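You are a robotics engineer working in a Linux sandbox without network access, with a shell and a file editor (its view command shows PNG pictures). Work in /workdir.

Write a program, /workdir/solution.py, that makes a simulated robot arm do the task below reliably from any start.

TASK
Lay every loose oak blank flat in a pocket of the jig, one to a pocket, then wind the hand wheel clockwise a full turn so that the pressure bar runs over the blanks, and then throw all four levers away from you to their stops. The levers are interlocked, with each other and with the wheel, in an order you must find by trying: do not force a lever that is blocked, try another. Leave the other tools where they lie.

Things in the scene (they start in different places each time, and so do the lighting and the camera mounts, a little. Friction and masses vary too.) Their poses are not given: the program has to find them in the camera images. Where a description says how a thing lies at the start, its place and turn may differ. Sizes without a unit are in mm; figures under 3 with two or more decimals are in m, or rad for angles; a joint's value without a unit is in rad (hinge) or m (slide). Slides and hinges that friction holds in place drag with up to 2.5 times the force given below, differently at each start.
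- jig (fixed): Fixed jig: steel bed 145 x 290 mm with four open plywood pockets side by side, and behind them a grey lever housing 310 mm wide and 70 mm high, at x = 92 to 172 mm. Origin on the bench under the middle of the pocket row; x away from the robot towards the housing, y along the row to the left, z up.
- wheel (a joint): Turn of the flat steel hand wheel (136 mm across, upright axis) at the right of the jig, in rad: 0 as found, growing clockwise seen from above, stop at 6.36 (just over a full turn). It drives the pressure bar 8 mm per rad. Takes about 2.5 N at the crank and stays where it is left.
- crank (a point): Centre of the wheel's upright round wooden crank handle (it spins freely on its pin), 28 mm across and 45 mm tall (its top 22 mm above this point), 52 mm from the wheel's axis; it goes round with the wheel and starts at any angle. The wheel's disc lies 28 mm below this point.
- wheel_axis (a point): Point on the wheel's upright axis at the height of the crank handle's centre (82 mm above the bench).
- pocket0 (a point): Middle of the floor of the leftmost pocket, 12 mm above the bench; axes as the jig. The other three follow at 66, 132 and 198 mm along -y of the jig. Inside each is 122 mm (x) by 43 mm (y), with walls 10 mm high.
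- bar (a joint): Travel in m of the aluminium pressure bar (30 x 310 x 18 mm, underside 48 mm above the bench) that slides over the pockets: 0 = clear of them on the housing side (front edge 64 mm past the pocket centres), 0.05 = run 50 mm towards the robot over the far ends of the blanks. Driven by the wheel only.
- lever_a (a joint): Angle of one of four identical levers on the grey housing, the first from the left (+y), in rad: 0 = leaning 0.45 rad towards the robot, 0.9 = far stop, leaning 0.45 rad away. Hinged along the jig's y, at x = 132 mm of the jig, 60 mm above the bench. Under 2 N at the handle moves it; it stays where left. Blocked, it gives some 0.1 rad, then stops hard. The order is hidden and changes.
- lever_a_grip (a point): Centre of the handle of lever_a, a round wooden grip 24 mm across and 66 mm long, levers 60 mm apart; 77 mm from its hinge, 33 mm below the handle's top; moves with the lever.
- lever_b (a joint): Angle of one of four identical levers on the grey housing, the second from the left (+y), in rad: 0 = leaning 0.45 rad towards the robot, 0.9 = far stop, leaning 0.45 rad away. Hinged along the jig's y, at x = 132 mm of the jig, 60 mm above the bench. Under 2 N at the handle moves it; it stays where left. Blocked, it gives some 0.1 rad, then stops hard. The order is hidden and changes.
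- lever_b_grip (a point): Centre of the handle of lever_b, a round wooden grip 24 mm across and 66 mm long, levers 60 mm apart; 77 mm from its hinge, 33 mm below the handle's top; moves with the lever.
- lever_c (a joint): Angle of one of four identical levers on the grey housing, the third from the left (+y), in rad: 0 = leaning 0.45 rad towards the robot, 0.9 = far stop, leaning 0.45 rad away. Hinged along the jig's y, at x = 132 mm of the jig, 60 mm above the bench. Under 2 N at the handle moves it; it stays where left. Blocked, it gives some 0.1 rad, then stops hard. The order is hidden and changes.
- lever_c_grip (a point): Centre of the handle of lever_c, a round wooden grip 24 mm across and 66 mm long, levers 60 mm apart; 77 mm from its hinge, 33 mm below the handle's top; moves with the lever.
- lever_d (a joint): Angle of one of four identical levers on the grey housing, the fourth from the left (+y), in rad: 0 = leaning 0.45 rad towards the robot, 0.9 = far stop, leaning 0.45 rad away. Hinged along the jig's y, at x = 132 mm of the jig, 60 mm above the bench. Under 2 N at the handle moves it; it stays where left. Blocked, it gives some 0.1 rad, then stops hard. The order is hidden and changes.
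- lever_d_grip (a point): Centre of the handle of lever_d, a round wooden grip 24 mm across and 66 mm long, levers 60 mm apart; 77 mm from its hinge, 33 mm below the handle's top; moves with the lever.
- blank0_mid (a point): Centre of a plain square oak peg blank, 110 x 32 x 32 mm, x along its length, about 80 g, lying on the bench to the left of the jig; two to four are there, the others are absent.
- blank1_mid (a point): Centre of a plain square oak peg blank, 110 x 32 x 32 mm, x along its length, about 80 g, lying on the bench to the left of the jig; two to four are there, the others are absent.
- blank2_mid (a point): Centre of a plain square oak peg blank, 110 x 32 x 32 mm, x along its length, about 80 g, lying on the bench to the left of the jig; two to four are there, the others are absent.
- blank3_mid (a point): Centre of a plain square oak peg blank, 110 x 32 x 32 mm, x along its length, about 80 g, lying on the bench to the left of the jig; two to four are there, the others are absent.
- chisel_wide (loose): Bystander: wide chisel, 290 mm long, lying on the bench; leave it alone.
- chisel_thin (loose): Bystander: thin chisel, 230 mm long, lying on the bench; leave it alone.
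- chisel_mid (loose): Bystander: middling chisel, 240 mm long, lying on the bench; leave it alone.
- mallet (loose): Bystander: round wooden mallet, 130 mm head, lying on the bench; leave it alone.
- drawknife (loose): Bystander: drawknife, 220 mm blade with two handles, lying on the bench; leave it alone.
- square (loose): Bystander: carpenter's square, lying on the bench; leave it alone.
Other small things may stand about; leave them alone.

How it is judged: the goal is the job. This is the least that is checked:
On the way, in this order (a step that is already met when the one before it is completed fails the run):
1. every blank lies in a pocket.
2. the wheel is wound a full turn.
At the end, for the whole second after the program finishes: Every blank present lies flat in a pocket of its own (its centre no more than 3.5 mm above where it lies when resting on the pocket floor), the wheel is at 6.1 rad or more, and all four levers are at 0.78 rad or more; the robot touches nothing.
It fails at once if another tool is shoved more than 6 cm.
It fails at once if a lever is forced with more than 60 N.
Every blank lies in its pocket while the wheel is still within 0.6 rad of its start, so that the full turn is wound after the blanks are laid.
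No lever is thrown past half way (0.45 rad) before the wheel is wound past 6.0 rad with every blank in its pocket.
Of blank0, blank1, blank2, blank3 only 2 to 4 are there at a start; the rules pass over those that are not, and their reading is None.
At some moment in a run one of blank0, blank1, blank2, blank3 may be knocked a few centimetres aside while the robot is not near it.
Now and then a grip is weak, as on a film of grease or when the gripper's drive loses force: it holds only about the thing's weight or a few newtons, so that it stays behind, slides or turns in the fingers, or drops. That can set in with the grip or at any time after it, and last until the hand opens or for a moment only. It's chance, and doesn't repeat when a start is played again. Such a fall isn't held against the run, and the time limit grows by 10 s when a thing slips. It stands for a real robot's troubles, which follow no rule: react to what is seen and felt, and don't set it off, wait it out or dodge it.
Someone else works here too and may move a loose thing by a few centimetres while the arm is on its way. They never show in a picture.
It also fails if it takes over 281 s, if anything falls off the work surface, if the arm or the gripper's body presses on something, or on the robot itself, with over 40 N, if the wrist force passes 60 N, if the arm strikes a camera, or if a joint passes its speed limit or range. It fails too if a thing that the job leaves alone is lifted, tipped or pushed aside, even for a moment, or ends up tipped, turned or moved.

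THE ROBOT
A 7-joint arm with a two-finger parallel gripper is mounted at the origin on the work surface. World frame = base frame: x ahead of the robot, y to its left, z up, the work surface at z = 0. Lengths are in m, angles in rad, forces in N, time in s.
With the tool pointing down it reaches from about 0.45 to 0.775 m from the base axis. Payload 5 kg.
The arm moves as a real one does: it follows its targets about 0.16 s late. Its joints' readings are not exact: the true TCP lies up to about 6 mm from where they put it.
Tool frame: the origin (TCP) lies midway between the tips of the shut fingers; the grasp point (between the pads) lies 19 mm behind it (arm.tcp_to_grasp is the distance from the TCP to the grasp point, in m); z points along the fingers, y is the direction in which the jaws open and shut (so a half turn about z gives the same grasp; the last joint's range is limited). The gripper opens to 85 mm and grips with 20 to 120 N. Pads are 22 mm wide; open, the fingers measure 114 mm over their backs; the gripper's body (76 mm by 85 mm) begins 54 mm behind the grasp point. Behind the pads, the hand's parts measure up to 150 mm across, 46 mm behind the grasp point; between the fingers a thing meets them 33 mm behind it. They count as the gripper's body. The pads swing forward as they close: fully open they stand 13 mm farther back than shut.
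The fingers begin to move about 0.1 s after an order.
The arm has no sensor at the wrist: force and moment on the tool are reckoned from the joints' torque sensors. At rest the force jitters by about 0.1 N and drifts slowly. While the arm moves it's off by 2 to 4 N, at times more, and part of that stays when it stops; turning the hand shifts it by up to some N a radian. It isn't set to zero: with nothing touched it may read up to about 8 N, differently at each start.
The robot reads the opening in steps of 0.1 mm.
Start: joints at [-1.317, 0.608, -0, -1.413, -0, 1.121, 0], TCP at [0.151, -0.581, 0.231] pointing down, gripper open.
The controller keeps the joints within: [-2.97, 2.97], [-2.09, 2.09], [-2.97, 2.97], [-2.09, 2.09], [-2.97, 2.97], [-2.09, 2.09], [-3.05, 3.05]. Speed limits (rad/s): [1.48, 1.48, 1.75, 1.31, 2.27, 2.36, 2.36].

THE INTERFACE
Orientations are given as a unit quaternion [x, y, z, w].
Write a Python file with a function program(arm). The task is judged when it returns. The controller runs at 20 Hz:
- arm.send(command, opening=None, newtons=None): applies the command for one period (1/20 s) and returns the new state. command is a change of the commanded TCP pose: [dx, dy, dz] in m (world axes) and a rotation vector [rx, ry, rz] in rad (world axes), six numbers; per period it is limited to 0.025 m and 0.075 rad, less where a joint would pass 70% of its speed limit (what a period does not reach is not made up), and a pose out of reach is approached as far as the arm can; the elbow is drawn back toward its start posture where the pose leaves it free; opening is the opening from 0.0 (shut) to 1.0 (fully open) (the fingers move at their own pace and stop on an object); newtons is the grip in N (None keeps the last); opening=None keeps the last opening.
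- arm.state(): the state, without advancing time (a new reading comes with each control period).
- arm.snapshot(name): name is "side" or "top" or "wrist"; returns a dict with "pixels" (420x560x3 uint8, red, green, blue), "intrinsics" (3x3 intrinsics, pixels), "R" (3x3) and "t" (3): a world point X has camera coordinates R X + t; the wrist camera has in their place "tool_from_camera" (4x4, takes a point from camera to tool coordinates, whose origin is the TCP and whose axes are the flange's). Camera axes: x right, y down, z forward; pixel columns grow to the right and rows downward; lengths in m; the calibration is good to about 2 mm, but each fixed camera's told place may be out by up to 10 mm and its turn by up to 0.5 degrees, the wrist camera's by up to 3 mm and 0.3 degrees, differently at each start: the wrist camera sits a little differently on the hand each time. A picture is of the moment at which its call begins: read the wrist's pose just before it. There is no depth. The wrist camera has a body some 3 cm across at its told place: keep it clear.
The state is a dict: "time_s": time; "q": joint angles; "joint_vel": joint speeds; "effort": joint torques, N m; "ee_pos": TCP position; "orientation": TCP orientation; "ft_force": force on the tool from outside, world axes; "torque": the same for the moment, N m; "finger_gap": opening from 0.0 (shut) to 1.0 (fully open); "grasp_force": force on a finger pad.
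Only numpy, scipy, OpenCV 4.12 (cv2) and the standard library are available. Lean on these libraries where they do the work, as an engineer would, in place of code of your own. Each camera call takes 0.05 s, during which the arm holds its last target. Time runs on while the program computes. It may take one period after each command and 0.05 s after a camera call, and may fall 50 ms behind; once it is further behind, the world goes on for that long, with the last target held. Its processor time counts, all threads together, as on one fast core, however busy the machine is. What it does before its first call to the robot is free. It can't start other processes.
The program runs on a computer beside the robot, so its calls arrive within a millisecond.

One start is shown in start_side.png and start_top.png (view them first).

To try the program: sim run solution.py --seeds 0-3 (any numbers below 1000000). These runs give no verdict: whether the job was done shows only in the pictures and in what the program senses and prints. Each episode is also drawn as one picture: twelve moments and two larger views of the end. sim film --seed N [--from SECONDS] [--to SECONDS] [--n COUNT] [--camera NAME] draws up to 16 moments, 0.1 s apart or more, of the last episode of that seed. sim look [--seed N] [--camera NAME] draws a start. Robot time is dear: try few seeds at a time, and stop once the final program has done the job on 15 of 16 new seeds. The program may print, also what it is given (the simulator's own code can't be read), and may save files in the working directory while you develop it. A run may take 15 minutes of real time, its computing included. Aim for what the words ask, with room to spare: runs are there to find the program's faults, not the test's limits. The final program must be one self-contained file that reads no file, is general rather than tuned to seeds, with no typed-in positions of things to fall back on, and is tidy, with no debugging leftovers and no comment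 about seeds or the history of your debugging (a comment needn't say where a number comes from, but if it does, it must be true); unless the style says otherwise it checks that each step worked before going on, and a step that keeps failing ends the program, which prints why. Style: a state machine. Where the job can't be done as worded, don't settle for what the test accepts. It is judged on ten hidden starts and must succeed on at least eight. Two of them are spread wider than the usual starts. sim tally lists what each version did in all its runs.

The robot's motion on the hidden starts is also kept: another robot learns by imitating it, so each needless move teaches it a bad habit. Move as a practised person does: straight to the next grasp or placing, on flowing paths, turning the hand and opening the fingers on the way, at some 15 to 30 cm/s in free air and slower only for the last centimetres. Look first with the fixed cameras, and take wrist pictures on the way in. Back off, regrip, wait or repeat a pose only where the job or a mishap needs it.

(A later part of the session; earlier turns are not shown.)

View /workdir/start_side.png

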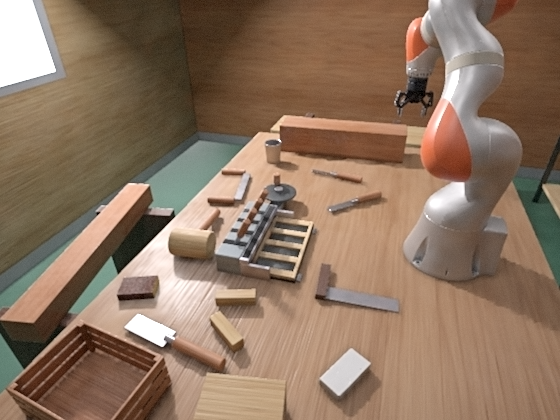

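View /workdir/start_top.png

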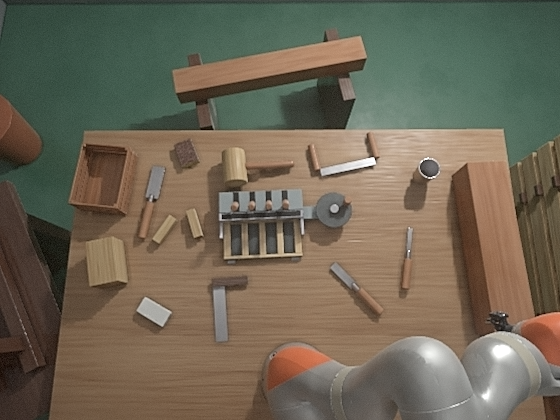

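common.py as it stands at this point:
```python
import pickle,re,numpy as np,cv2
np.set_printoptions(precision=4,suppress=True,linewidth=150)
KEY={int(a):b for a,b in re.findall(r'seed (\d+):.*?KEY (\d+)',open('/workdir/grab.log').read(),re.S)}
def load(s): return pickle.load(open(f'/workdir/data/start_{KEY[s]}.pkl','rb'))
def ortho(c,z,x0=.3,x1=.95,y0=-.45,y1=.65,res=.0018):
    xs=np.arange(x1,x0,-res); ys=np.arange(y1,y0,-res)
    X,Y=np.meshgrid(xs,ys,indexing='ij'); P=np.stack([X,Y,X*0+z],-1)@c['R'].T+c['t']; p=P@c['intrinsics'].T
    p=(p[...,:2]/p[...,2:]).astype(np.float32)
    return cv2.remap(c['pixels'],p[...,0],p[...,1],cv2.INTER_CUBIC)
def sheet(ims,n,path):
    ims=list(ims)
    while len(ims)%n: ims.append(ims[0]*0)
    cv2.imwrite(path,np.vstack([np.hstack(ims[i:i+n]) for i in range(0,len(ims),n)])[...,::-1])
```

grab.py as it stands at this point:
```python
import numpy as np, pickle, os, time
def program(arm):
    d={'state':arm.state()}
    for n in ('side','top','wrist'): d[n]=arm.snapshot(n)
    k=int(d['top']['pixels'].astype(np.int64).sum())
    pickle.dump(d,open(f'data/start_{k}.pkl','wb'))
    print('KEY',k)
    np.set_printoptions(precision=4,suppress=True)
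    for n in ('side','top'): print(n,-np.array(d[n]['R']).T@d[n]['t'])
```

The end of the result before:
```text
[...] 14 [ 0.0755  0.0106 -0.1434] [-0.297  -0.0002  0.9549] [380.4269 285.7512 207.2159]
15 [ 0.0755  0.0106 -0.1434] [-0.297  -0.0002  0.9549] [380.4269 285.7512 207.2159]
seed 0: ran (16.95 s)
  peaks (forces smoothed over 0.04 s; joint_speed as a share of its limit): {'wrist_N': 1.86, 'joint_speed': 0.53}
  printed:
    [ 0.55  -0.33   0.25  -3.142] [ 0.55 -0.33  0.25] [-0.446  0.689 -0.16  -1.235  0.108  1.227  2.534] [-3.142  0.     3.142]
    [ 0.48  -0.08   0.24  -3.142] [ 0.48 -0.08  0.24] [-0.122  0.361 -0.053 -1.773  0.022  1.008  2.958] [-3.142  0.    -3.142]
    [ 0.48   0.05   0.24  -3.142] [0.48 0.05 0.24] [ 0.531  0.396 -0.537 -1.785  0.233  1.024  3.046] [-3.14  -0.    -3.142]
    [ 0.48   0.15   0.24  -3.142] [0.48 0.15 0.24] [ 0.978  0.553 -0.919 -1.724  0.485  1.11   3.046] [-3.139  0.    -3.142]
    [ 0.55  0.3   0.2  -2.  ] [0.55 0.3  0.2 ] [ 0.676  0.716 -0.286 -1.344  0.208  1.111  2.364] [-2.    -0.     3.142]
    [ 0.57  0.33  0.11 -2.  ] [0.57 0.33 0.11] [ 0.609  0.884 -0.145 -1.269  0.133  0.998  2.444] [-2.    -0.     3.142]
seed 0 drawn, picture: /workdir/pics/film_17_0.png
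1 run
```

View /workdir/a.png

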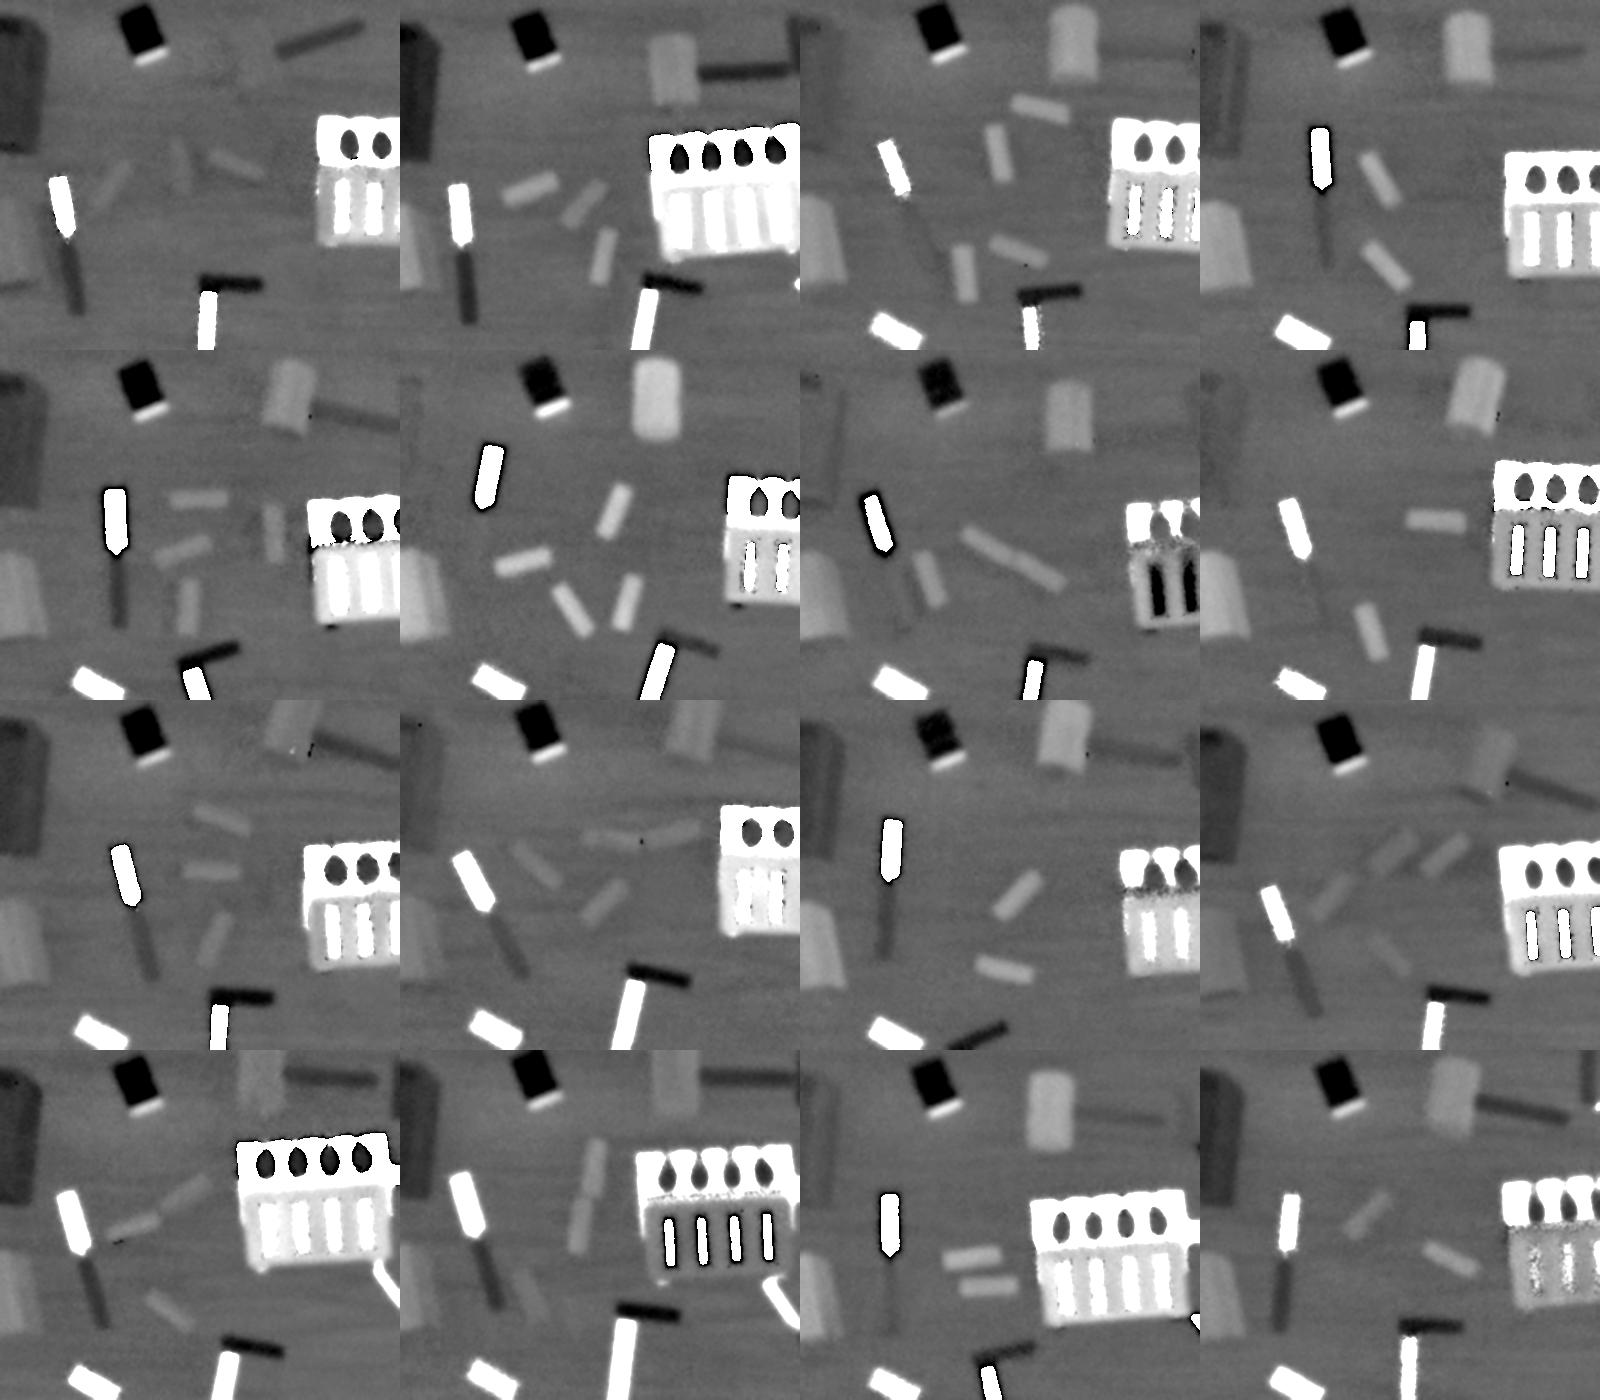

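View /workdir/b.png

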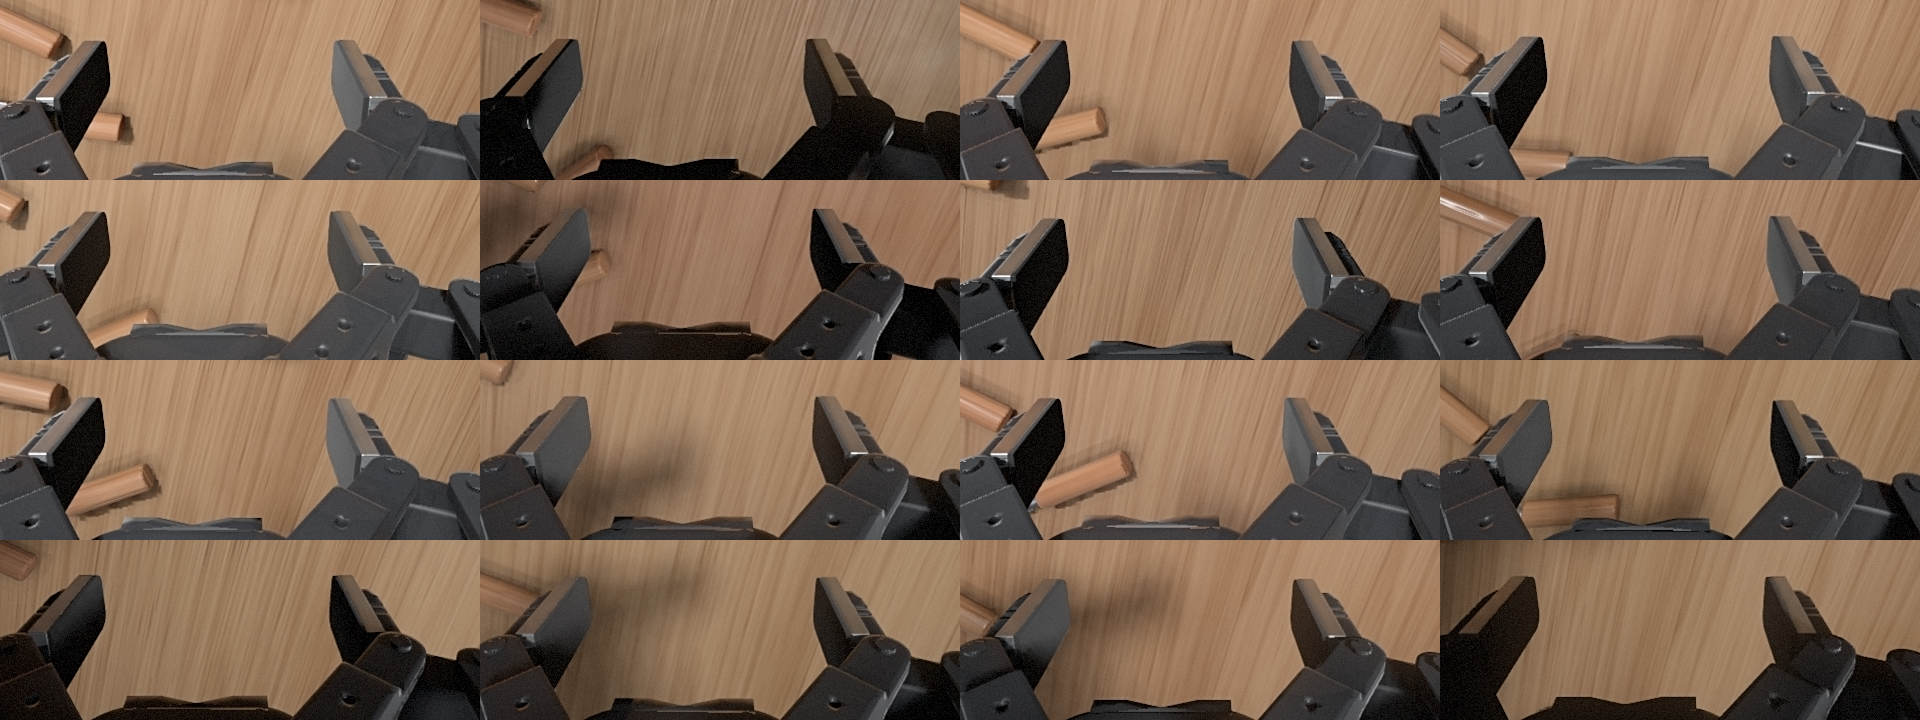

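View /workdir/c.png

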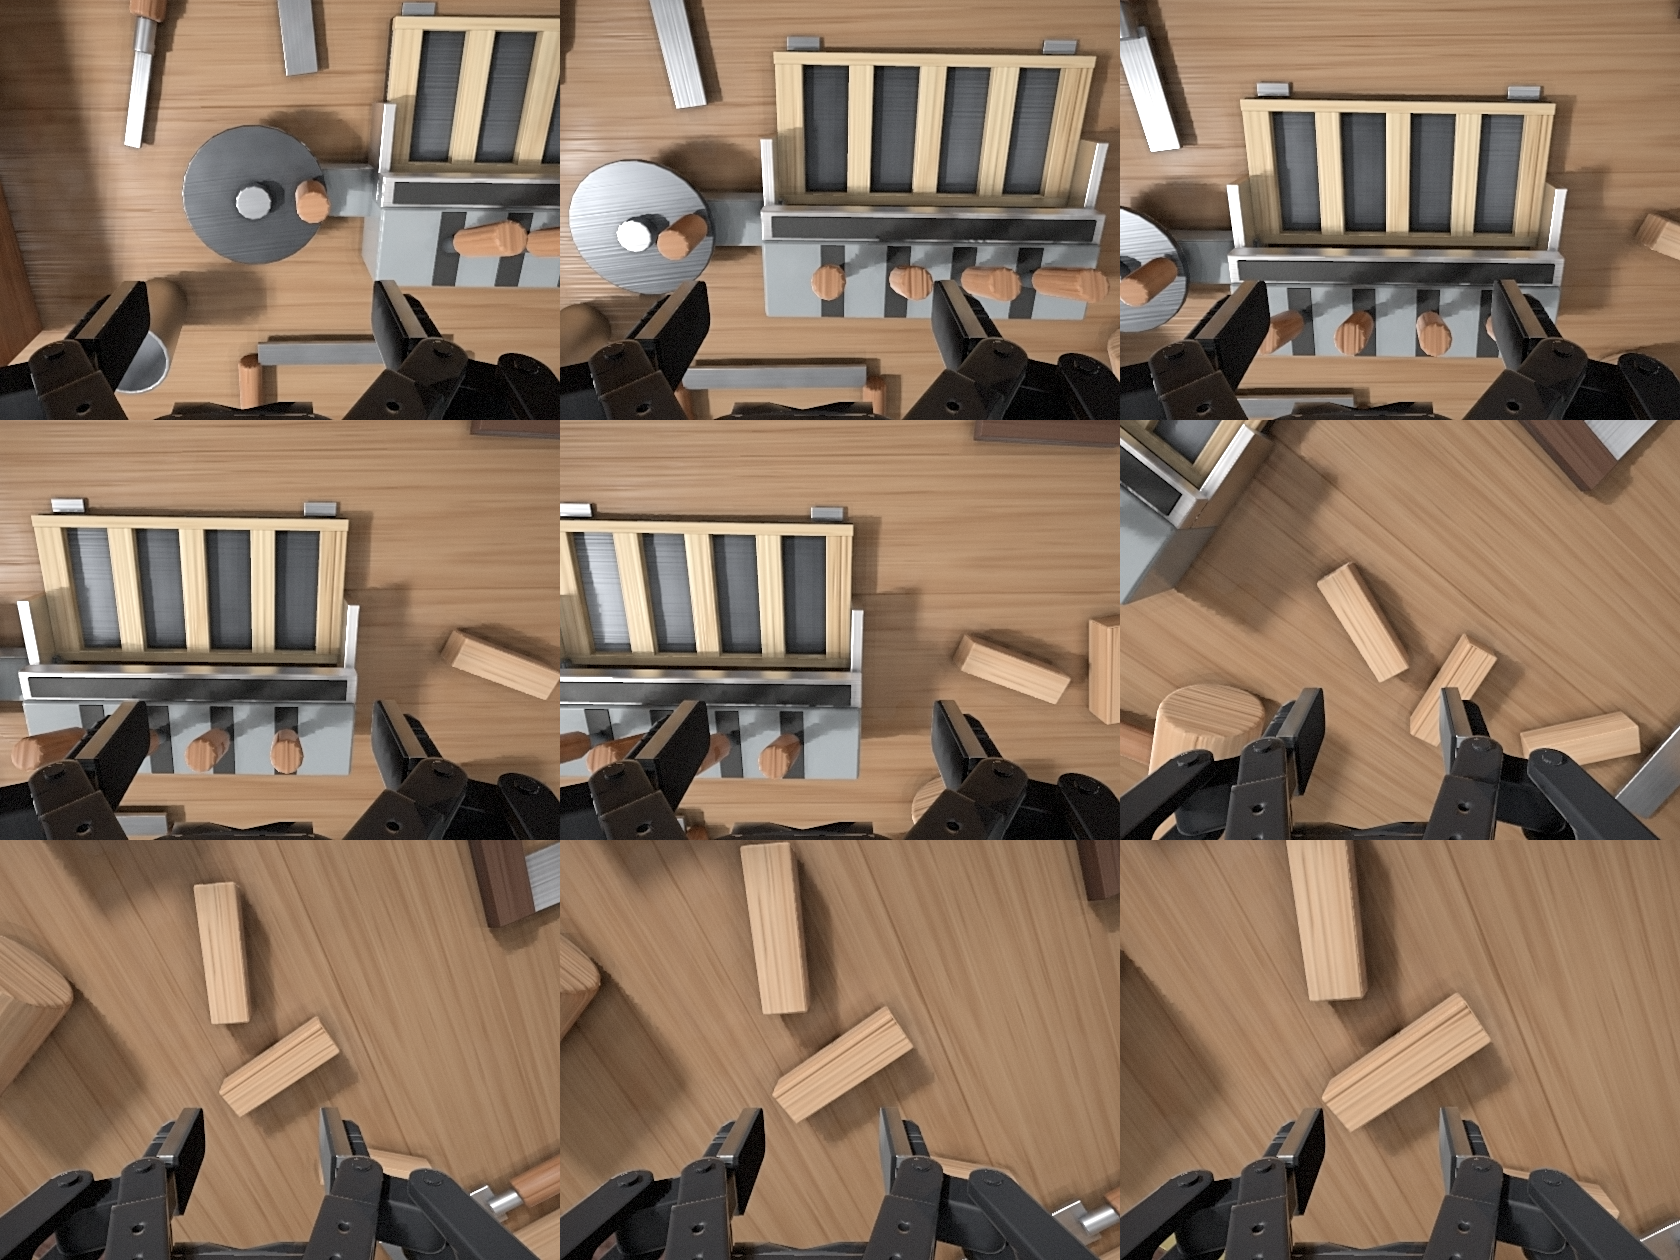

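```bash
cd /workdir; cat >> common.py <<'E'
from scipy.spatial.transform import Rotation as Ro
def wcam(st,p):
    T=np.eye(4); T[:3,:3]=Ro.from_quat(st['orientation']).as_matrix(); T[:3,3]=st['ee_pos']
    M=np.linalg.inv(T@p['tool_from_camera']); return dict(pixels=p['pixels'],intrinsics=p['intrinsics'],R=M[:3,:3],t=M[:3,3])
E
cat > t2.py <<'E'
from common import *
top,log,pics=pickle.load(open('data/ex1.pkl','rb'))
t=np.array([s['time_s'] for p,s in log]); c=np.array([p for p,s in log]); m=np.array([np.r_[s['ee_pos'],Ro.from_quat(s['orientation']).as_euler('ZYX')[0]] for p,s in log]); m[:,3]=np.unwrap(m[:,3])
k=np.round(t/.05).astype(int); print(np.unique(np.diff(k),return_counts=True))
C=c[np.clip(np.searchsorted(k,np.arange(k[-1]+1),side='right')-1,0,None)]
sel=k>12
for N in (5,8,12):
  A=np.concatenate([np.stack([C[k[sel]-j,a]-C[k[sel],a] for j in range(1,N)],1) for a in range(3)]); b=np.concatenate([m[sel,a]-C[k[sel],a] for a in range(3)])
  w=np.linalg.lstsq(A,b)[0]; print(1-w.sum(),w,np.abs(A@w-b).max(), w@np.arange(1,N))
for i in list(range(0,72,3))+list(range(120,170,2)): print(t[i].round(2),(m[i]-c[i])*1000,log[i][1]['ft_force'].round(1),log[i][1]['q'][[0,2,6]])
ims=[ortho(wcam(*pics[i]),z,.38,.70,-.48,.1,.0006) for i,z in ((3,.022),(2,.07),(1,.054),(2,.054))]
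sheet(ims,2,'a.png')
sheet([cv2.resize(load(s)['wrist']['pixels'][260:380,90:430],None,fx=5,fy=5,interpolation=cv2.INTER_CUBIC) for s in (0,9)],1,'b.png')
E
python3 t2.py
```

View /workdir/a.png

View /workdir/b.png

```text
(array([1, 2]), array([288,  11]))
0.09209962206100797 [0.0635 0.1893 0.1012 0.5539] 0.002186486911743689 2.9613801203239447
0.026751792029746424 [0.1859 0.2783 0.2026 0.1213 0.0649 0.0302 0.09  ] 0.00047908708494327074 2.9715306848320413
0.0012992989893720885 [0.2131 0.2806 0.2065 0.1275 0.0739 0.0419 0.0241 0.0138 0.0074 0.005  0.0049] 0.00038471310205231285 2.9738395754033458
0.1 [-0.3757 -0.0527 -0.0196  1.4114] [ 1.8  1.8 -2.8] [-1.317  -0.      0.0001]
0.25 [-4.6331 -0.8025 -0.1776 17.8361] [ 0.1  1.2 -3.4] [-1.3143 -0.0009  0.0071]
0.4 [-10.2505  -1.9187  -0.4205  39.7727] [-0.5  0.5 -2.7] [-1.3018 -0.0048  0.0388]
0.55 [-15.5112  -3.296   -0.6368  60.8151] [-0.8  1.2 -3.8] [-1.2777 -0.0122  0.1004]
0.7 [-20.0881  -4.9624  -0.8194  79.4611] [-0.7  1.6 -4.2] [-1.2428 -0.0226  0.19  ]
0.85 [-23.9002  -6.9298  -0.9723  95.4421] [ 1.4  0.8 -2.7] [-1.1986 -0.0354  0.3045]
1.0 [-26.9147  -9.146   -1.1166 108.7216] [ 1.1  1.3 -4. ] [-1.1468 -0.0502  0.4403]
1.15 [-29.0799 -11.5423  -1.2452 119.2842] [ 1.9  0.  -4. ] [-1.0888 -0.0662  0.5937]
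1.3 [-30.3858 -14.02    -1.323  127.1644] [ 1.  -0.  -2.8] [-1.0261 -0.0831  0.761 ]
1.45 [-30.8729 -16.4272  -1.3719 132.2974] [ 3.  -0.9 -3.8] [-0.9604 -0.1004  0.9387]
1.6 [-30.5436 -18.5994  -1.3996 134.7761] [ 3.7  0.2 -4.5] [-0.8931 -0.1174  1.1229]
1.75 [-29.4972 -20.4113  -1.399  134.4553] [ 3.8 -0.8 -5.1] [-0.8256 -0.1338  1.3101]
1.9 [-27.7402 -21.6485  -1.3614 131.5195] [ 4.4 -3.2 -3.8] [-0.7593 -0.1492  1.4964]
2.05 [-25.4573 -22.2362  -1.3033 125.8337] [ 5.  -3.2 -3.9] [-0.6956 -0.1631  1.6781]
2.25 [-20.2413 -19.7186  -1.0699 104.4442] [ 2.8 -4.3 -3.1] [-0.6298 -0.1765  1.8695]
2.4 [-19.2387 -20.5073  -1.0701 103.5942] [ 3.9 -3.7 -4.5] [-0.5803 -0.1853  2.0166]
2.55 [-16.2904 -18.8626  -0.9493  92.0283] [ 4.9 -4.8 -3.4] [-0.5334 -0.1922  2.1591]
2.7 [-12.8872 -16.0138  -0.7881  75.9004] [ 3.7 -5.4 -4.7] [-0.4937 -0.1965  2.2845]
2.85 [ -9.295  -12.1773  -0.5977  56.7678] [ 4.  -6.4 -3.7] [-0.463  -0.1976  2.3869]
3.0 [-5.5115 -7.4898 -0.3646 34.7899] [ 4.7 -5.  -4.2] [-0.4427 -0.1952  2.4621]
3.15 [-1.7289 -2.3729 -0.1401 11.6434] [ 4.8 -6.5 -4.6] [-0.4341 -0.189   2.5063]
3.3 [-0.3253 -0.4355 -0.044   2.3893] [ 4.2 -6.3 -3.4] [-0.4358 -0.1798  2.5231]
3.45 [-0.0656 -0.0722 -0.0103  0.4353] [ 3.6 -6.6 -3.2] [-0.4408 -0.1699  2.5299]
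3.6 [-0.0112  0.0053 -0.0164  0.0848] [ 3.4 -6.3 -3.3] [-0.4463 -0.1603  2.5344]
6.3 [-0.0354 -0.2283 -0.0041 -0.0157] [ 6.1 -5.9 -4. ] [-0.1224 -0.0531  2.9577]
6.4 [-0.2427 -1.7831 -0.0075 -0.0503] [ 6.2 -6.3 -3.8] [-0.1217 -0.0532  2.9583]
6.5 [-0.5196 -3.9527 -0.0094 -0.1043] [ 5.2 -6.5 -3.3] [-0.1188 -0.0533  2.9611]
6.6 [-0.7493 -6.1367 -0.0131 -0.143 ] [ 4.8 -6.7 -3.3] [-0.1127 -0.0538  2.9667]
6.7 [-0.8838 -8.1595  0.0004 -0.1287] [ 5.1 -5.3 -3.9] [-0.1029 -0.0552  2.975 ]
6.8 [-0.9531 -9.9104 -0.0025 -0.1069] [ 3.  -5.9 -4.1] [-0.0888 -0.0584  2.9853]
6.9 [ -0.9066 -11.3836  -0.0046  -0.0851] [ 4.2 -5.9 -2. ] [-0.0695 -0.0649  2.9969]
7.0 [ -0.794  -12.5757  -0.0077  -0.0746] [ 3.6 -6.4 -4.3] [-0.0439 -0.0771  3.0085]
7.1 [ -0.6091 -13.4696  -0.0336  -0.062 ] [ 3.7 -5.6 -3.2] [-0.0103 -0.097   3.019 ]
7.2 [ -0.3909 -14.076   -0.0577  -0.0538] [ 5.4 -4.8 -3.7] [ 0.0318 -0.126   3.0274]
7.3 [ -0.1186 -14.3833  -0.0865  -0.0587] [ 5.3 -8.  -4.2] [ 0.0814 -0.1634  3.0337]
7.4 [  0.1462 -14.3808  -0.1281  -0.0384] [ 5.2 -7.1 -3.5] [ 0.1363 -0.2069  3.038 ]
7.5 [  0.4075 -14.0895  -0.1582  -0.028 ] [ 6.  -5.7 -3. ] [ 0.1938 -0.2538  3.041 ]
7.65 [ 0.4935 -9.8311 -0.1523  0.1926] [ 5.9 -5.6 -3.9] [ 0.2736 -0.3198  3.0437]
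7.75 [  0.7579 -11.2382  -0.1157  -0.0154] [ 5.8 -5.9 -4.2] [ 0.316  -0.3556  3.0448]
7.85 [  0.9068 -11.0135  -0.1234  -0.0504] [ 5.9 -6.2 -3. ] [ 0.3624 -0.3946  3.0456]
7.95 [ 0.9518 -9.8749 -0.1216  0.2607] [ 4.7 -6.2 -3.6] [ 0.4074 -0.4325  3.046 ]
8.05 [ 0.8866 -8.2488 -0.1097  0.7226] [ 5.8 -5.4 -3.2] [ 0.4474 -0.4662  3.0461]
8.15 [ 0.7436 -6.2614 -0.0857  1.0721] [ 5.2 -5.7 -3.2] [ 0.4804 -0.4941  3.0461]
8.25 [ 0.5005 -3.9761 -0.0502  1.323 ] [ 4.1 -6.8 -2.7] [ 0.5051 -0.5149  3.0461]
8.35 [ 0.205  -1.6513 -0.0397  1.463 ] [ 4.3 -6.9 -2.2] [ 0.5205 -0.5278  3.0462]
8.45 [ 0.0613 -0.5174 -0.0256  1.4994] [ 4.1 -6.6 -2.3] [ 0.5273 -0.5336  3.0462]
8.55 [ 0.0142 -0.1628 -0.0131  1.4403] [ 4.4 -6.6 -2.5] [ 0.5296 -0.5356  3.0462]
8.65 [-0.0064 -0.0481 -0.0135  1.4173] [ 4.4 -6.8 -2.5] [ 0.5304 -0.5363  3.0462]
8.75 [-0.0129 -0.0087 -0.0078  1.4401] [ 4.4 -6.7 -2.6] [ 0.5306 -0.5365  3.0462]
```

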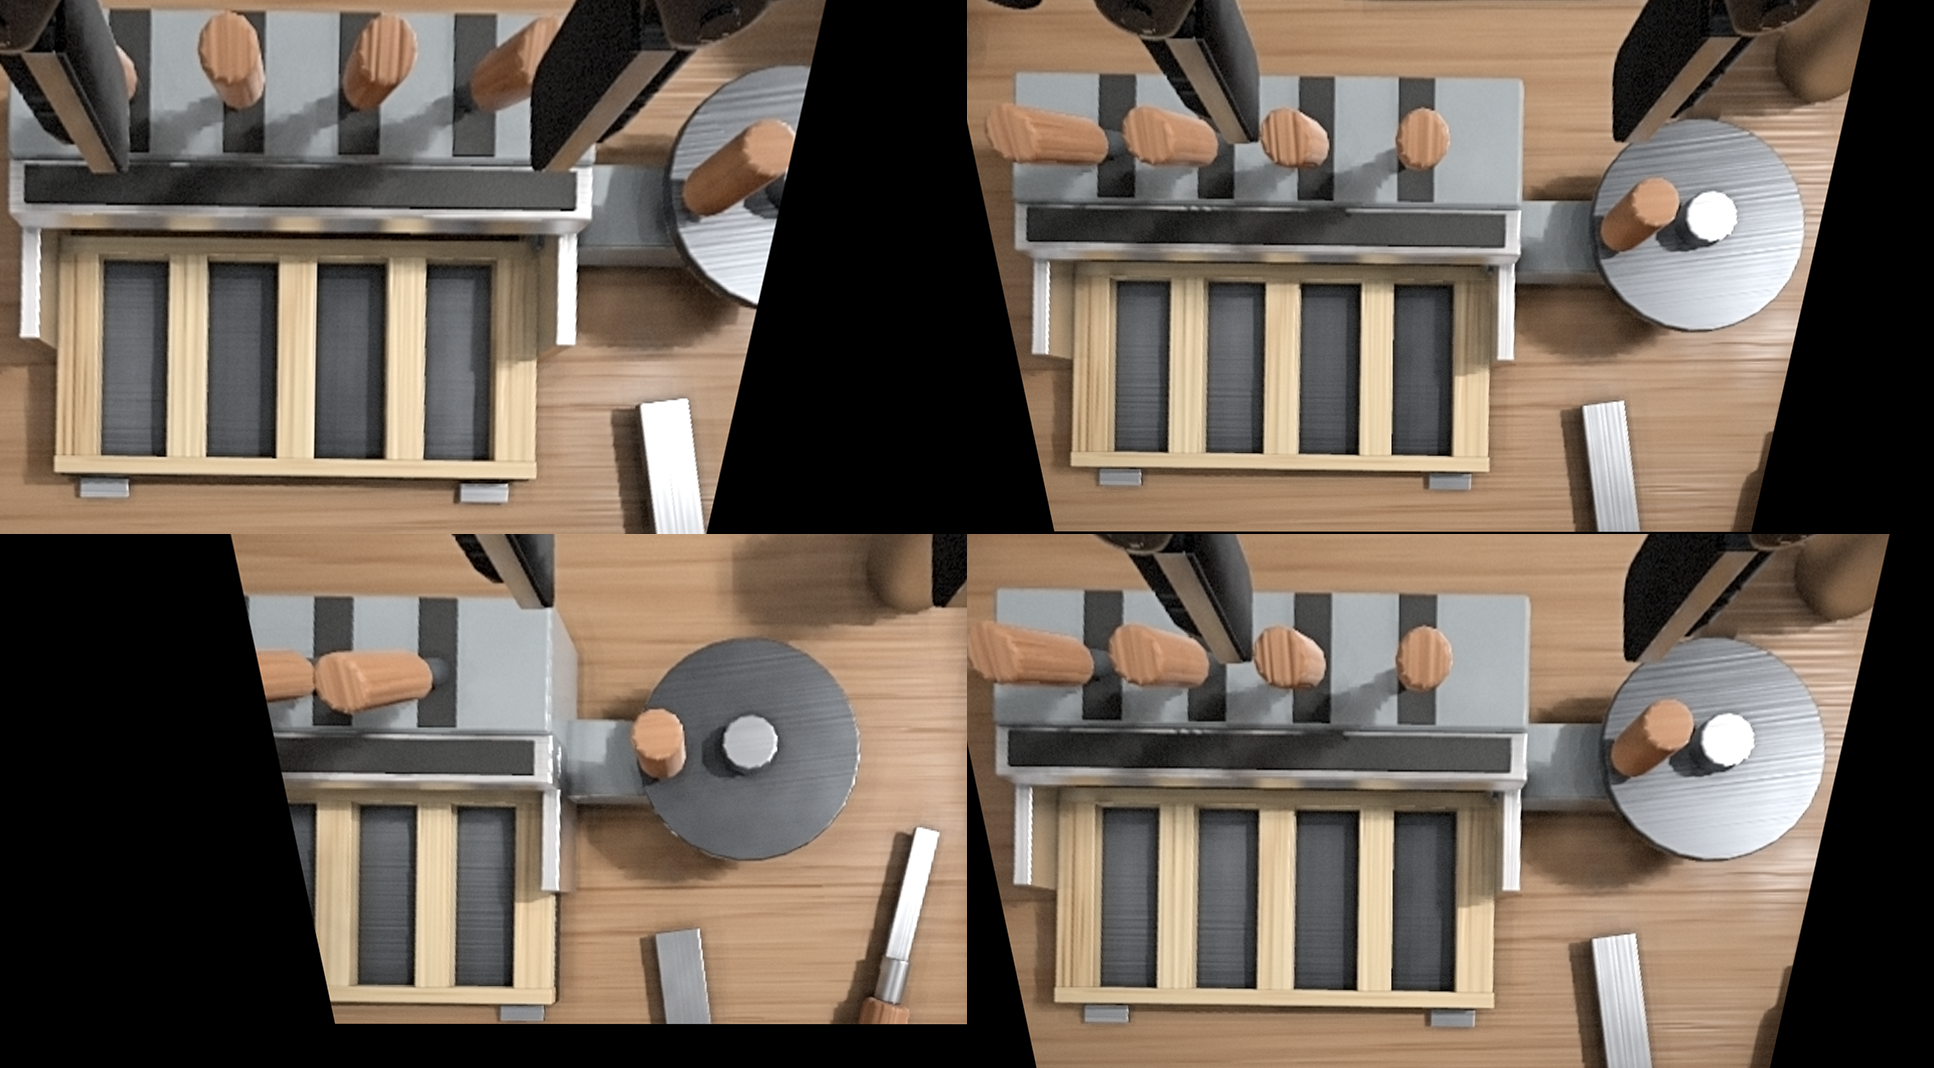

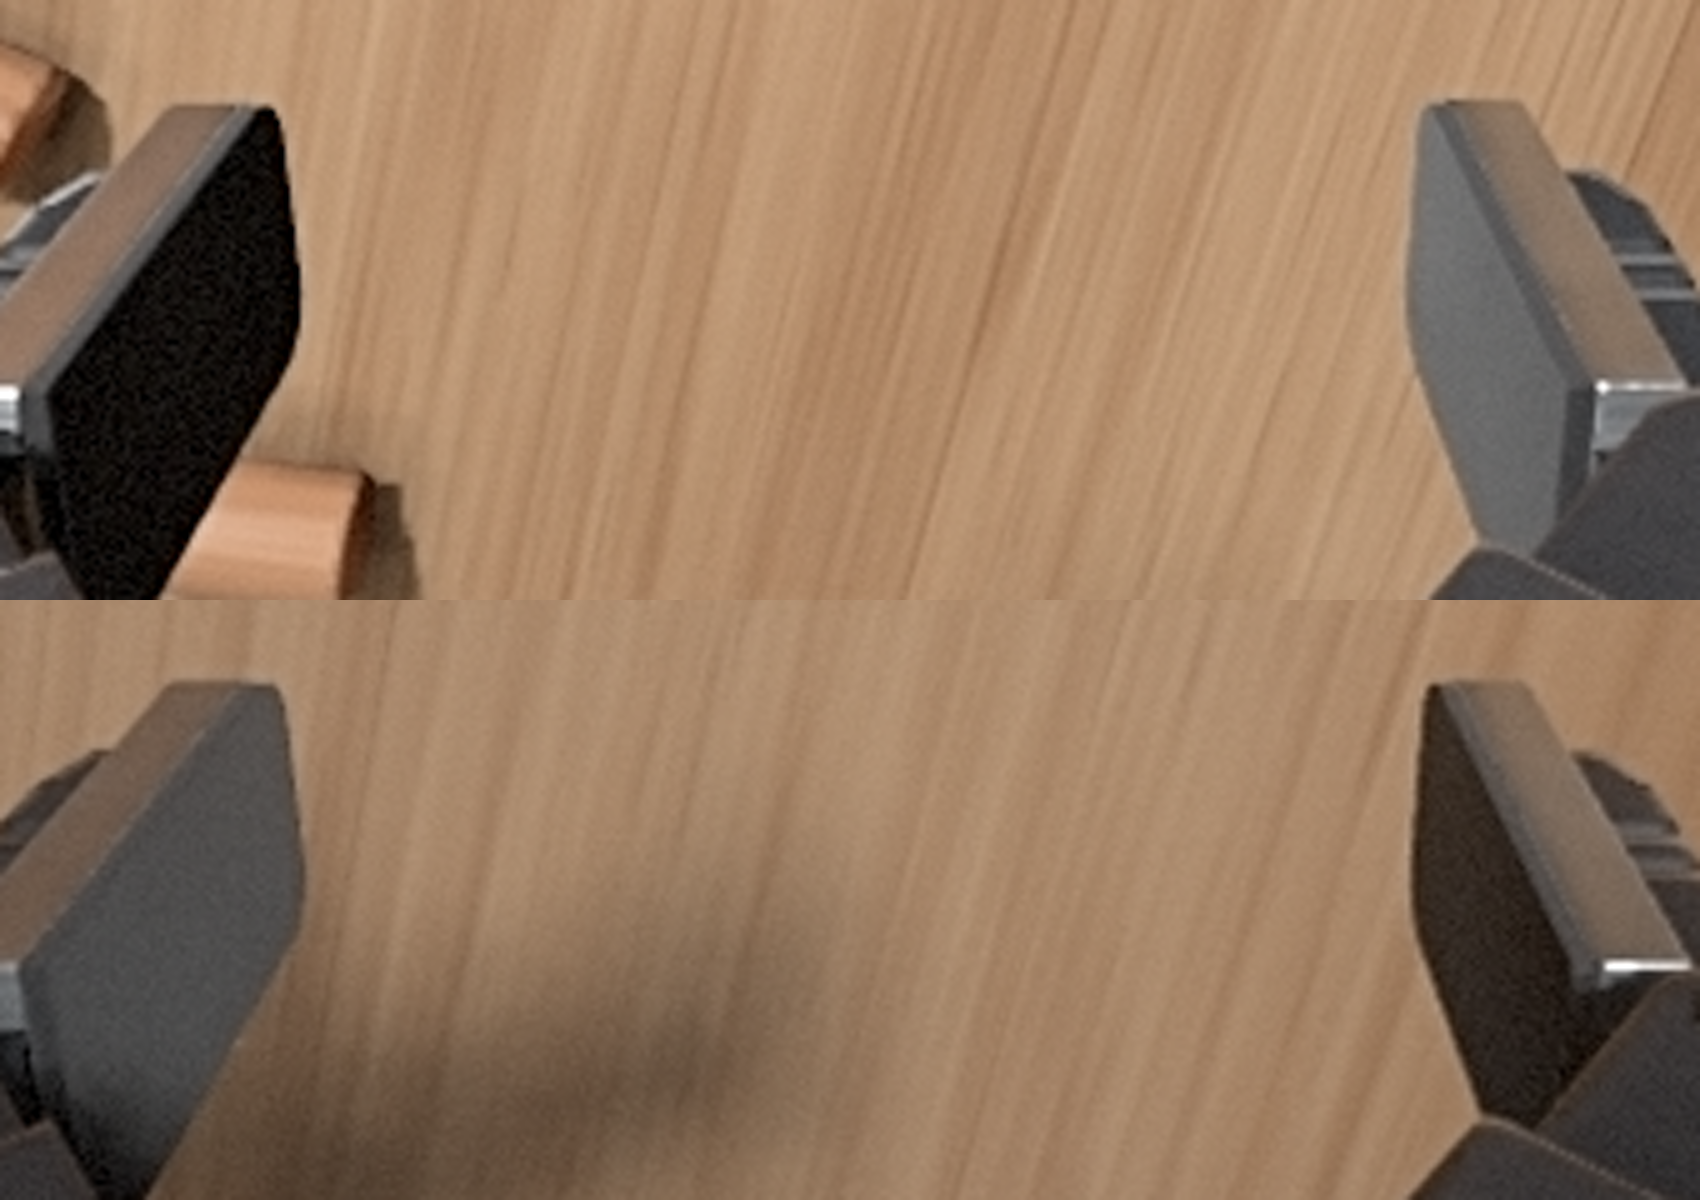

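```bash
cd /workdir; cat > p1.py <<'E'
"""Lay the oak blanks in the jig, wind the hand wheel, then throw the levers.

The top camera gives the layout, wrist pictures taken on the way in refine it,
and the state machine in Job does the work. Lengths are in m, angles in rad.
A pose is [x, y, z, yaw]; the hand always points down, and its yaw is the
direction from the TCP to the wrist camera.
"""
from collections import Counter, deque

import cv2
import numpy as np
from scipy.optimize import least_squares
from scipy.spatial.transform import Rotation

cv2.setNumThreads(1)

# Sizes of the parts. A blank's pose is that of the middle of its top face.
BLANK_LENGTH, BLANK_SIDE = 0.110, 0.032
POCKET_Y = (0.099, 0.033, -0.033, -0.099)
POCKET_LENGTH, POCKET_WIDTH = 0.122, 0.043
FLOOR_Z, WALL_Z = 0.012, 0.022
JIG_BLOCKS = (  # x from, x to, y from, y to, height
    (-0.073, 0.073, -0.145, 0.145, WALL_Z),  # bed
    (0.064, 0.172, -0.155, 0.155, 0.070),    # bar and housing
    (0.000, 0.092, 0.145, 0.158, 0.048),     # rails of the bar
    (0.000, 0.092, -0.158, -0.145, 0.048),
)
DISC_RADIUS, DISC_Z = 0.068, 0.057
CRANK_THROW, CRANK_RADIUS, CRANK_FOOT_Z, CRANK_TOP_Z = 0.052, 0.014, 0.060, 0.104
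WHEEL_STOP = 6.36
LEVER_Y = (0.090, 0.030, -0.030, -0.090)
HINGE_X, HINGE_Z = 0.132, 0.060
LEVER_LENGTH, LEVER_RADIUS, LEVER_LEAN, LEVER_STOP = 0.110, 0.012, 0.45, 0.9

# The hand.
FULL_GAP, PAD_HALF_WIDTH, FINGER_THICKNESS, OPEN_SETBACK = 0.085, 0.011, 0.0145, 0.013


# ---------------------------------------------------------------- geometry

def wrap(angle, period=2 * np.pi):
    return (angle + period / 2) % period - period / 2


def about_z(yaw):
    c, s = np.cos(yaw), np.sin(yaw)
    return np.array([[c, -s, 0], [s, c, 0], [0, 0, 1]])


def to_world(pose, points):
    return np.asarray(points) @ about_z(pose[3]).T + pose[:3]


def to_local(pose, points):
    return (np.asarray(points) - pose[:3]) @ about_z(pose[3])


def heading(angle):
    """Horizontal unit vector(s) at the given angle(s)."""
    return np.stack([np.cos(angle), np.sin(angle), np.zeros_like(angle)], -1)


def azimuth(point):
    return np.arctan2(point[1], point[0])


def apart(a, b):
    """Horizontal distance."""
    return np.hypot(a[0] - b[0], a[1] - b[1])


def at_height(pose, z):
    return np.array([pose[0], pose[1], z, pose[3]])


def edge_samples(segments, step):
    """Points along straight edges, clear of the corners, and their tangents."""
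    points, tangents = [], []
    for a, b in np.asarray(segments, float):
        length = np.linalg.norm(b - a)
        share = np.linspace(0.15, 0.85, max(6, int(length / step)))
        points.append(a + share[:, None] * (b - a))
        tangents.append(np.tile((b - a) / length, (len(share), 1)))
    return np.vstack(points), np.vstack(tangents)


def rectangle(length, width, centre=(0, 0, 0)):
    """The sides of a level rectangle, anticlockwise seen from above."""
    corners = np.array([[1, 1, 0], [-1, 1, 0], [-1, -1, 0], [1, -1, 0]])
    corners = corners * [length / 2, width / 2, 0] + centre
    return list(zip(corners, np.roll(corners, -1, 0)))


def box_corners(xs, ys, zs):
    return np.array([[x, y, z] for x in xs for y in ys for z in zs])


def blank_corners(blank, margin):
    x, y = BLANK_LENGTH / 2 + margin, BLANK_SIDE / 2 + margin
    return to_world(blank, box_corners((-x, x), (-y, y), (-BLANK_SIDE, 0)))


def jig_height(jig, points):
    """Height of the jig above the bench under each point."""
    x, y, _ = np.moveaxis(to_local(jig, points), -1, 0)
    return np.max([h * ((x > x0) & (x < x1) & (y > y0) & (y < y1))
                   for x0, x1, y0, y1, h in JIG_BLOCKS], axis=0)


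# ------------------------------------------------------------------ vision

class View:
    """A picture, its camera's pose in the world, and a mask of the usable pixels."""

    def __init__(self, pixels, intrinsics, rotation, shift):
        self.rgb = pixels.astype(np.float32)
        self.matrix, self.offset = intrinsics @ rotation, intrinsics @ shift
        self.eye = -rotation.T @ shift
        self.usable = np.zeros(pixels.shape[:2], np.float32)
        self.usable[2:-2, 2:-2] = 1

    def project(self, points):
        p = points @ self.matrix.T + self.offset
        return p[..., :2] / np.maximum(p[..., 2:], 1e-3)

    def hide(self, corners):
        """Mask the pixels covered by a convex body."""
        hull = cv2.convexHull(np.round(self.project(corners)).astype(np.int32))
        cv2.fillConvexPoly(self.usable, hull, 0)

    def colours(self, points):
        """Colours at a 2-D array of world points, and which of them are in sight."""
        uv = self.project(points)
        return sample(self.rgb, uv), sample(self.usable, uv) > 0.99

    def plan(self, pose, half, step):
        """Plan view of the level plane through pose: columns along its x, rows along its y."""
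        n = int(round(half / step))
        corner = to_world(pose, [-n * step, -n * step, 0])
        homography = np.c_[self.matrix @ about_z(pose[3])[:, :2] * step,
                           self.matrix @ corner + self.offset]
        rgb, usable = (cv2.warpPerspective(image, homography, (2 * n + 1, 2 * n + 1),
                                           flags=cv2.INTER_LINEAR | cv2.WARP_INVERSE_MAP)
                       for image in (self.rgb, self.usable))
        return rgb, usable > 0.99


def sample(image, uv):
    return cv2.remap(image, uv.astype(np.float32), None, cv2.INTER_LINEAR)


def woodiness(rgb):
    """About 1 on wood and 0 on metal or grey paint."""
    return np.clip(((rgb[..., 0] - rgb[..., 2]) / (rgb[..., 0] + 10) - 0.08) / 0.18, 0, 1)


def yellowness(rgb):
    """Hue of wood, from 0 (red) to 1 (yellow)."""
    return np.clip((rgb[..., 1] - rgb[..., 2]) / np.maximum(rgb[..., 0] - rgb[..., 2], 8), 0, 1)


def oakness(rgb):
    """Rises from the bench to a blank's top, which is paler and yellower."""
    return np.log(rgb[..., 0] + rgb[..., 1] + 20) + 1.5 * yellowness(rgb) * woodiness(rgb)


def fit_edges(view, image, model, start, spread, reaches, contrast):
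    """Fit a model's edges to the picture.

    model(parameters) gives points on the edges and their tangents. In a
    one-channel image the brighter side is on the tangent's left; in a colour
    image any step counts. spread is the prior uncertainty of the parameters
    and reaches the search distances, in pixels, of the successive rounds.
    Returns the parameters and, per point, whether it is in sight and on an edge.
    """
    start, spread = np.array(start, float), np.array(spread)
    image = cv2.GaussianBlur(image, (0, 0), 1.0)
    scaled = np.zeros(len(start))
    for reach in reaches:
        points, tangents = model(start + scaled * spread)
        uv = view.project(points)
        along = view.project(points + 1e-3 * tangents) - uv
        normal = along[:, ::-1] * [1, -1] / np.linalg.norm(along, axis=1, keepdims=True)
        steps = np.arange(-reach, reach + 0.1, 0.25)
        line = uv[:, None] + steps[:, None] * normal[:, None]
        rise = sample(image, line + normal[:, None]) - sample(image, line - normal[:, None])
        if rise.ndim == 3:
            rise = np.linalg.norm(rise, axis=2)
        best = np.argmax(rise * np.exp(-0.3 * (steps / reach) ** 2), axis=1)
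        rows = np.arange(len(uv))
        in_sight = sample(view.usable, line).min(axis=1) > 0.99
        found = in_sight & (rise[rows, best] > contrast)
        edge = line[rows, best]

        def residuals(x):
            miss = view.project(model(start + x * spread)[0]) - edge
            return np.r_[(miss * normal).sum(axis=1) * found, x]

        scaled = least_squares(residuals, scaled, loss="soft_l1", f_scale=0.5,
                               ftol=1e-3, max_nfev=12).x
    on_edge = found & (np.abs(residuals(scaled)[:len(found)]) < 1.5)
    return start + scaled * spread, in_sight, on_edge


def calibrate_wrist(shot):
    """Correct the wrist camera's told place from the outline of the open fingers."""
    mount = np.array(shot["tool_from_camera"])
    inverse = np.linalg.inv(mount)
    view = View(shot["pixels"], shot["intrinsics"], inverse[:3, :3], inverse[:3, 3])
    x, y, z = PAD_HALF_WIDTH, FULL_GAP / 2, -OPEN_SETBACK
    outline = np.array([[x, y + 0.007, z], [x, y, z], [-x, y, z], [-x, y, z - 0.025]])
    mirrored = outline[::-1] * [1, -1, 1]
    points, tangents = edge_samples([*zip(outline, outline[1:]), *zip(mirrored, mirrored[1:])], 0.002)
    error, _, on_edge = fit_edges(view, view.rgb[..., 0], lambda e: (points - e, tangents),
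                                  np.zeros(3), [0.003] * 3, (12, 5, 3), 8)
    if on_edge.mean() > 0.7:
        mount[:3, 3] += error
    return mount


def match_jig(view, guess, half, turns):
    """Find the jig's pattern of wood and steel near a guess; returns its pose and score."""
    step, n = 0.004, 42
    x, y = np.meshgrid(*[np.arange(-n, n + 1) * step] * 2)
    bed = (np.abs(y) < 0.14) & (x > -0.085) & (x < 0.066)
    pockets = (np.abs(x) < POCKET_LENGTH / 2) & (
        np.abs(y[..., None] - POCKET_Y).min(axis=-1) < POCKET_WIDTH / 2)
    housing = (np.abs(y) < 0.155) & (x > 0.085) & (x < 0.165)
    template = (1.0 * bed - 2.0 * pockets - 0.3 * housing).astype(np.float32)
    template /= np.abs(template).sum()
    matches = []
    for turn in turns:
        frame = guess + [0, 0, WALL_Z, turn]
        rgb, usable = view.plan(frame, half + n * step, step)
        scores = cv2.matchTemplate((2 * woodiness(rgb) - 1) * usable, template, cv2.TM_CCORR)
        _, score, _, cell = cv2.minMaxLoc(scores)
        offset = (np.array(cell) - len(scores) // 2) * step
        matches.append((np.r_[to_world(frame, [*offset, -WALL_Z]), frame[3]], score))
    return max(matches, key=lambda match: match[1])


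def fit_jig(view, guess, spread, reaches):
    """Refine the jig's pose on the pockets' rims; None if too little of them is seen."""
    rims = [side[::-1] for y in POCKET_Y
            for side in rectangle(POCKET_LENGTH, POCKET_WIDTH, (0, y, WALL_Z))]
    points, tangents = edge_samples(rims, 0.008)
    # A rim is a sharp edge only where little of the wall below it shows.
    world = to_world(guess, points)
    sight = to_local(guess, view.eye) - points
    slope = (sight * np.cross(tangents, [0, 0, 1])).sum(axis=1) / sight[:, 2]
    sharp = slope < 0.12
    points, tangents = points[sharp], tangents[sharp]
    pose, in_sight, on_edge = fit_edges(
        view, view.rgb[..., 0] - view.rgb[..., 2],
        lambda p: (to_world(p, points), tangents @ about_z(p[3]).T), guess, spread, reaches, 4)
    return pose if on_edge.sum() >= max(12, 0.6 * in_sight.sum()) else None


def match_blanks(view, centre, half, step, yaws, least):
    """Outlines of a blank's top in the level plane through centre, as (pose, score), best first."""
    n = int(round(half / step))
    rgb, usable = view.plan(np.r_[centre[:3], 0], half, step)
    oak = cv2.GaussianBlur(oakness(rgb), (0, 0), 0.7)
    usable = cv2.erode(usable.astype(np.uint8), np.ones((5, 5), np.uint8))
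    gx, gy = (cv2.Sobel(oak, cv2.CV_32F, *order) * usable / 4 for order in ((1, 0), (0, 1)))
    norm = np.sqrt(gx ** 2 + gy ** 2 + 0.1 ** 2)
    gx, gy = gx / norm, gy / norm
    a, b = int(round(BLANK_LENGTH / 2 / step)), int(round(BLANK_SIDE / 2 / step))
    peaks = []
    for yaw in yaws:
        c, s = float(np.cos(yaw)), float(np.sin(yaw))
        turn = cv2.getRotationMatrix2D((n, n), np.degrees(yaw), 1)
        ends = cv2.blur(cv2.warpAffine(c * gx + s * gy, turn, oak.shape), (1, 2 * b - 1))
        sides = cv2.blur(cv2.warpAffine(c * gy - s * gx, turn, oak.shape), (2 * a - 1, 1))
        left, right = sides[:-2 * b, a:-a], -sides[2 * b:, a:-a]
        back, front = ends[b:-b, :-2 * a], -ends[b:-b, 2 * a:]
        weakest = np.minimum(np.minimum(left, right), np.minimum(back, front))
        score = 0.22 * (left + right) + 0.13 * (back + front) + 0.3 * weakest
        if score.max() > least:
            for row, col in np.argwhere((score > least) & (score == cv2.dilate(score, None))):
                place = to_world(np.r_[centre[:3], yaw], [(col + a - n) * step, (row + b - n) * step, 0])
                peaks.append((np.r_[place, yaw], float(score[row, col])))
    return distinct(peaks)


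def distinct(matches):
    """Keep the best of each group of overlapping outlines."""
    kept = []
    for pose, score in sorted(matches, key=lambda match: -match[1]):
        offsets = (np.abs(to_local(other, pose[:3])) for other, _ in kept)
        if all(x > 0.8 * BLANK_LENGTH or y > 0.8 * BLANK_SIDE for x, y, _ in offsets):
            kept.append((pose, score))
    return kept


def patch(view, pose, xs, ys):
    """Colours in sight on a grid in a pose's level plane."""
    rgb, in_sight = view.colours(to_world(pose, box_corners(xs, ys, [0]))[None])
    return rgb[in_sight]
E
sed -i '/^    world = to_world(guess, points)$/d' p1.py
sim run grab.py --seeds 16-47 >> grab.log
cat > t3.py <<'E'
from common import *
from p1 import *
import time
V=lambda c:View(c['pixels'],c['intrinsics'],c['R'],c['t'])
E=[];ims=[]
for s in range(48):
    d=load(s); e=(calibrate_wrist(d['wrist'])-d['wrist']['tool_from_camera'])[:3,3]*1000;E.append(e)
    v=V(d['top']); t=time.time()
    j,sc=match_jig(v,np.array([.55,0,0,0]),.3,np.arange(-.6,.61,.06)); j2=fit_jig(v,j,[.01,.01,1e-4,.05],(2,1.5)); t1=time.time()
    m=match_blanks(v,np.array([.5,.35,.032]),.42,.0032,np.arange(0,np.pi,np.pi/36),.35); t2=time.time()
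    print(s,e.round(1),round(sc,2),j2,round(t1-t,3),round(t2-t1,3))
    im=cv2.resize(d['top']['pixels'],None,fx=2,fy=2)
    for i,(p,sc) in enumerate(m):
        if jig_height(j2,p[:3])>0: continue
        a=patch(v,p,np.linspace(-.045,.045,15),[-.008,0,.008]); b=patch(v,p,np.linspace(-.07,.07,15),[-.045,-.035,.035,.045])
        st=[1-woodiness(patch(v,p,g*np.linspace(.075,.18,15),[-.006,0,.006])).mean() for g in (1,-1)]
        if woodiness(a).mean()<.7: continue
        print('     ',i,p.round(3),'sc %.2f wood %.2f dy %.3f dl %.2f steel %.2f'%(sc,woodiness(a).mean(),np.median(yellowness(a))-np.median(yellowness(b)),np.log(np.median(a[:,1])/np.median(b[:,1])),max(st)))
        cv2.polylines(im,[np.int32(v.project(to_world(p,[q[0] for q in rectangle(.11,.032)]))*2+1)],True,(0,255,0) if sc>.55 else (255,0,0))
    im=im[250:650,170:570].copy(); cv2.putText(im,str(s),(5,20),0,.7,(255,255,255),2); ims.append(im)
print(np.mean(E,0),np.std(E,0))
sheet(ims[:24],6,'a.png');sheet(ims[24:],6,'b.png')
E
python3 t3.py
```

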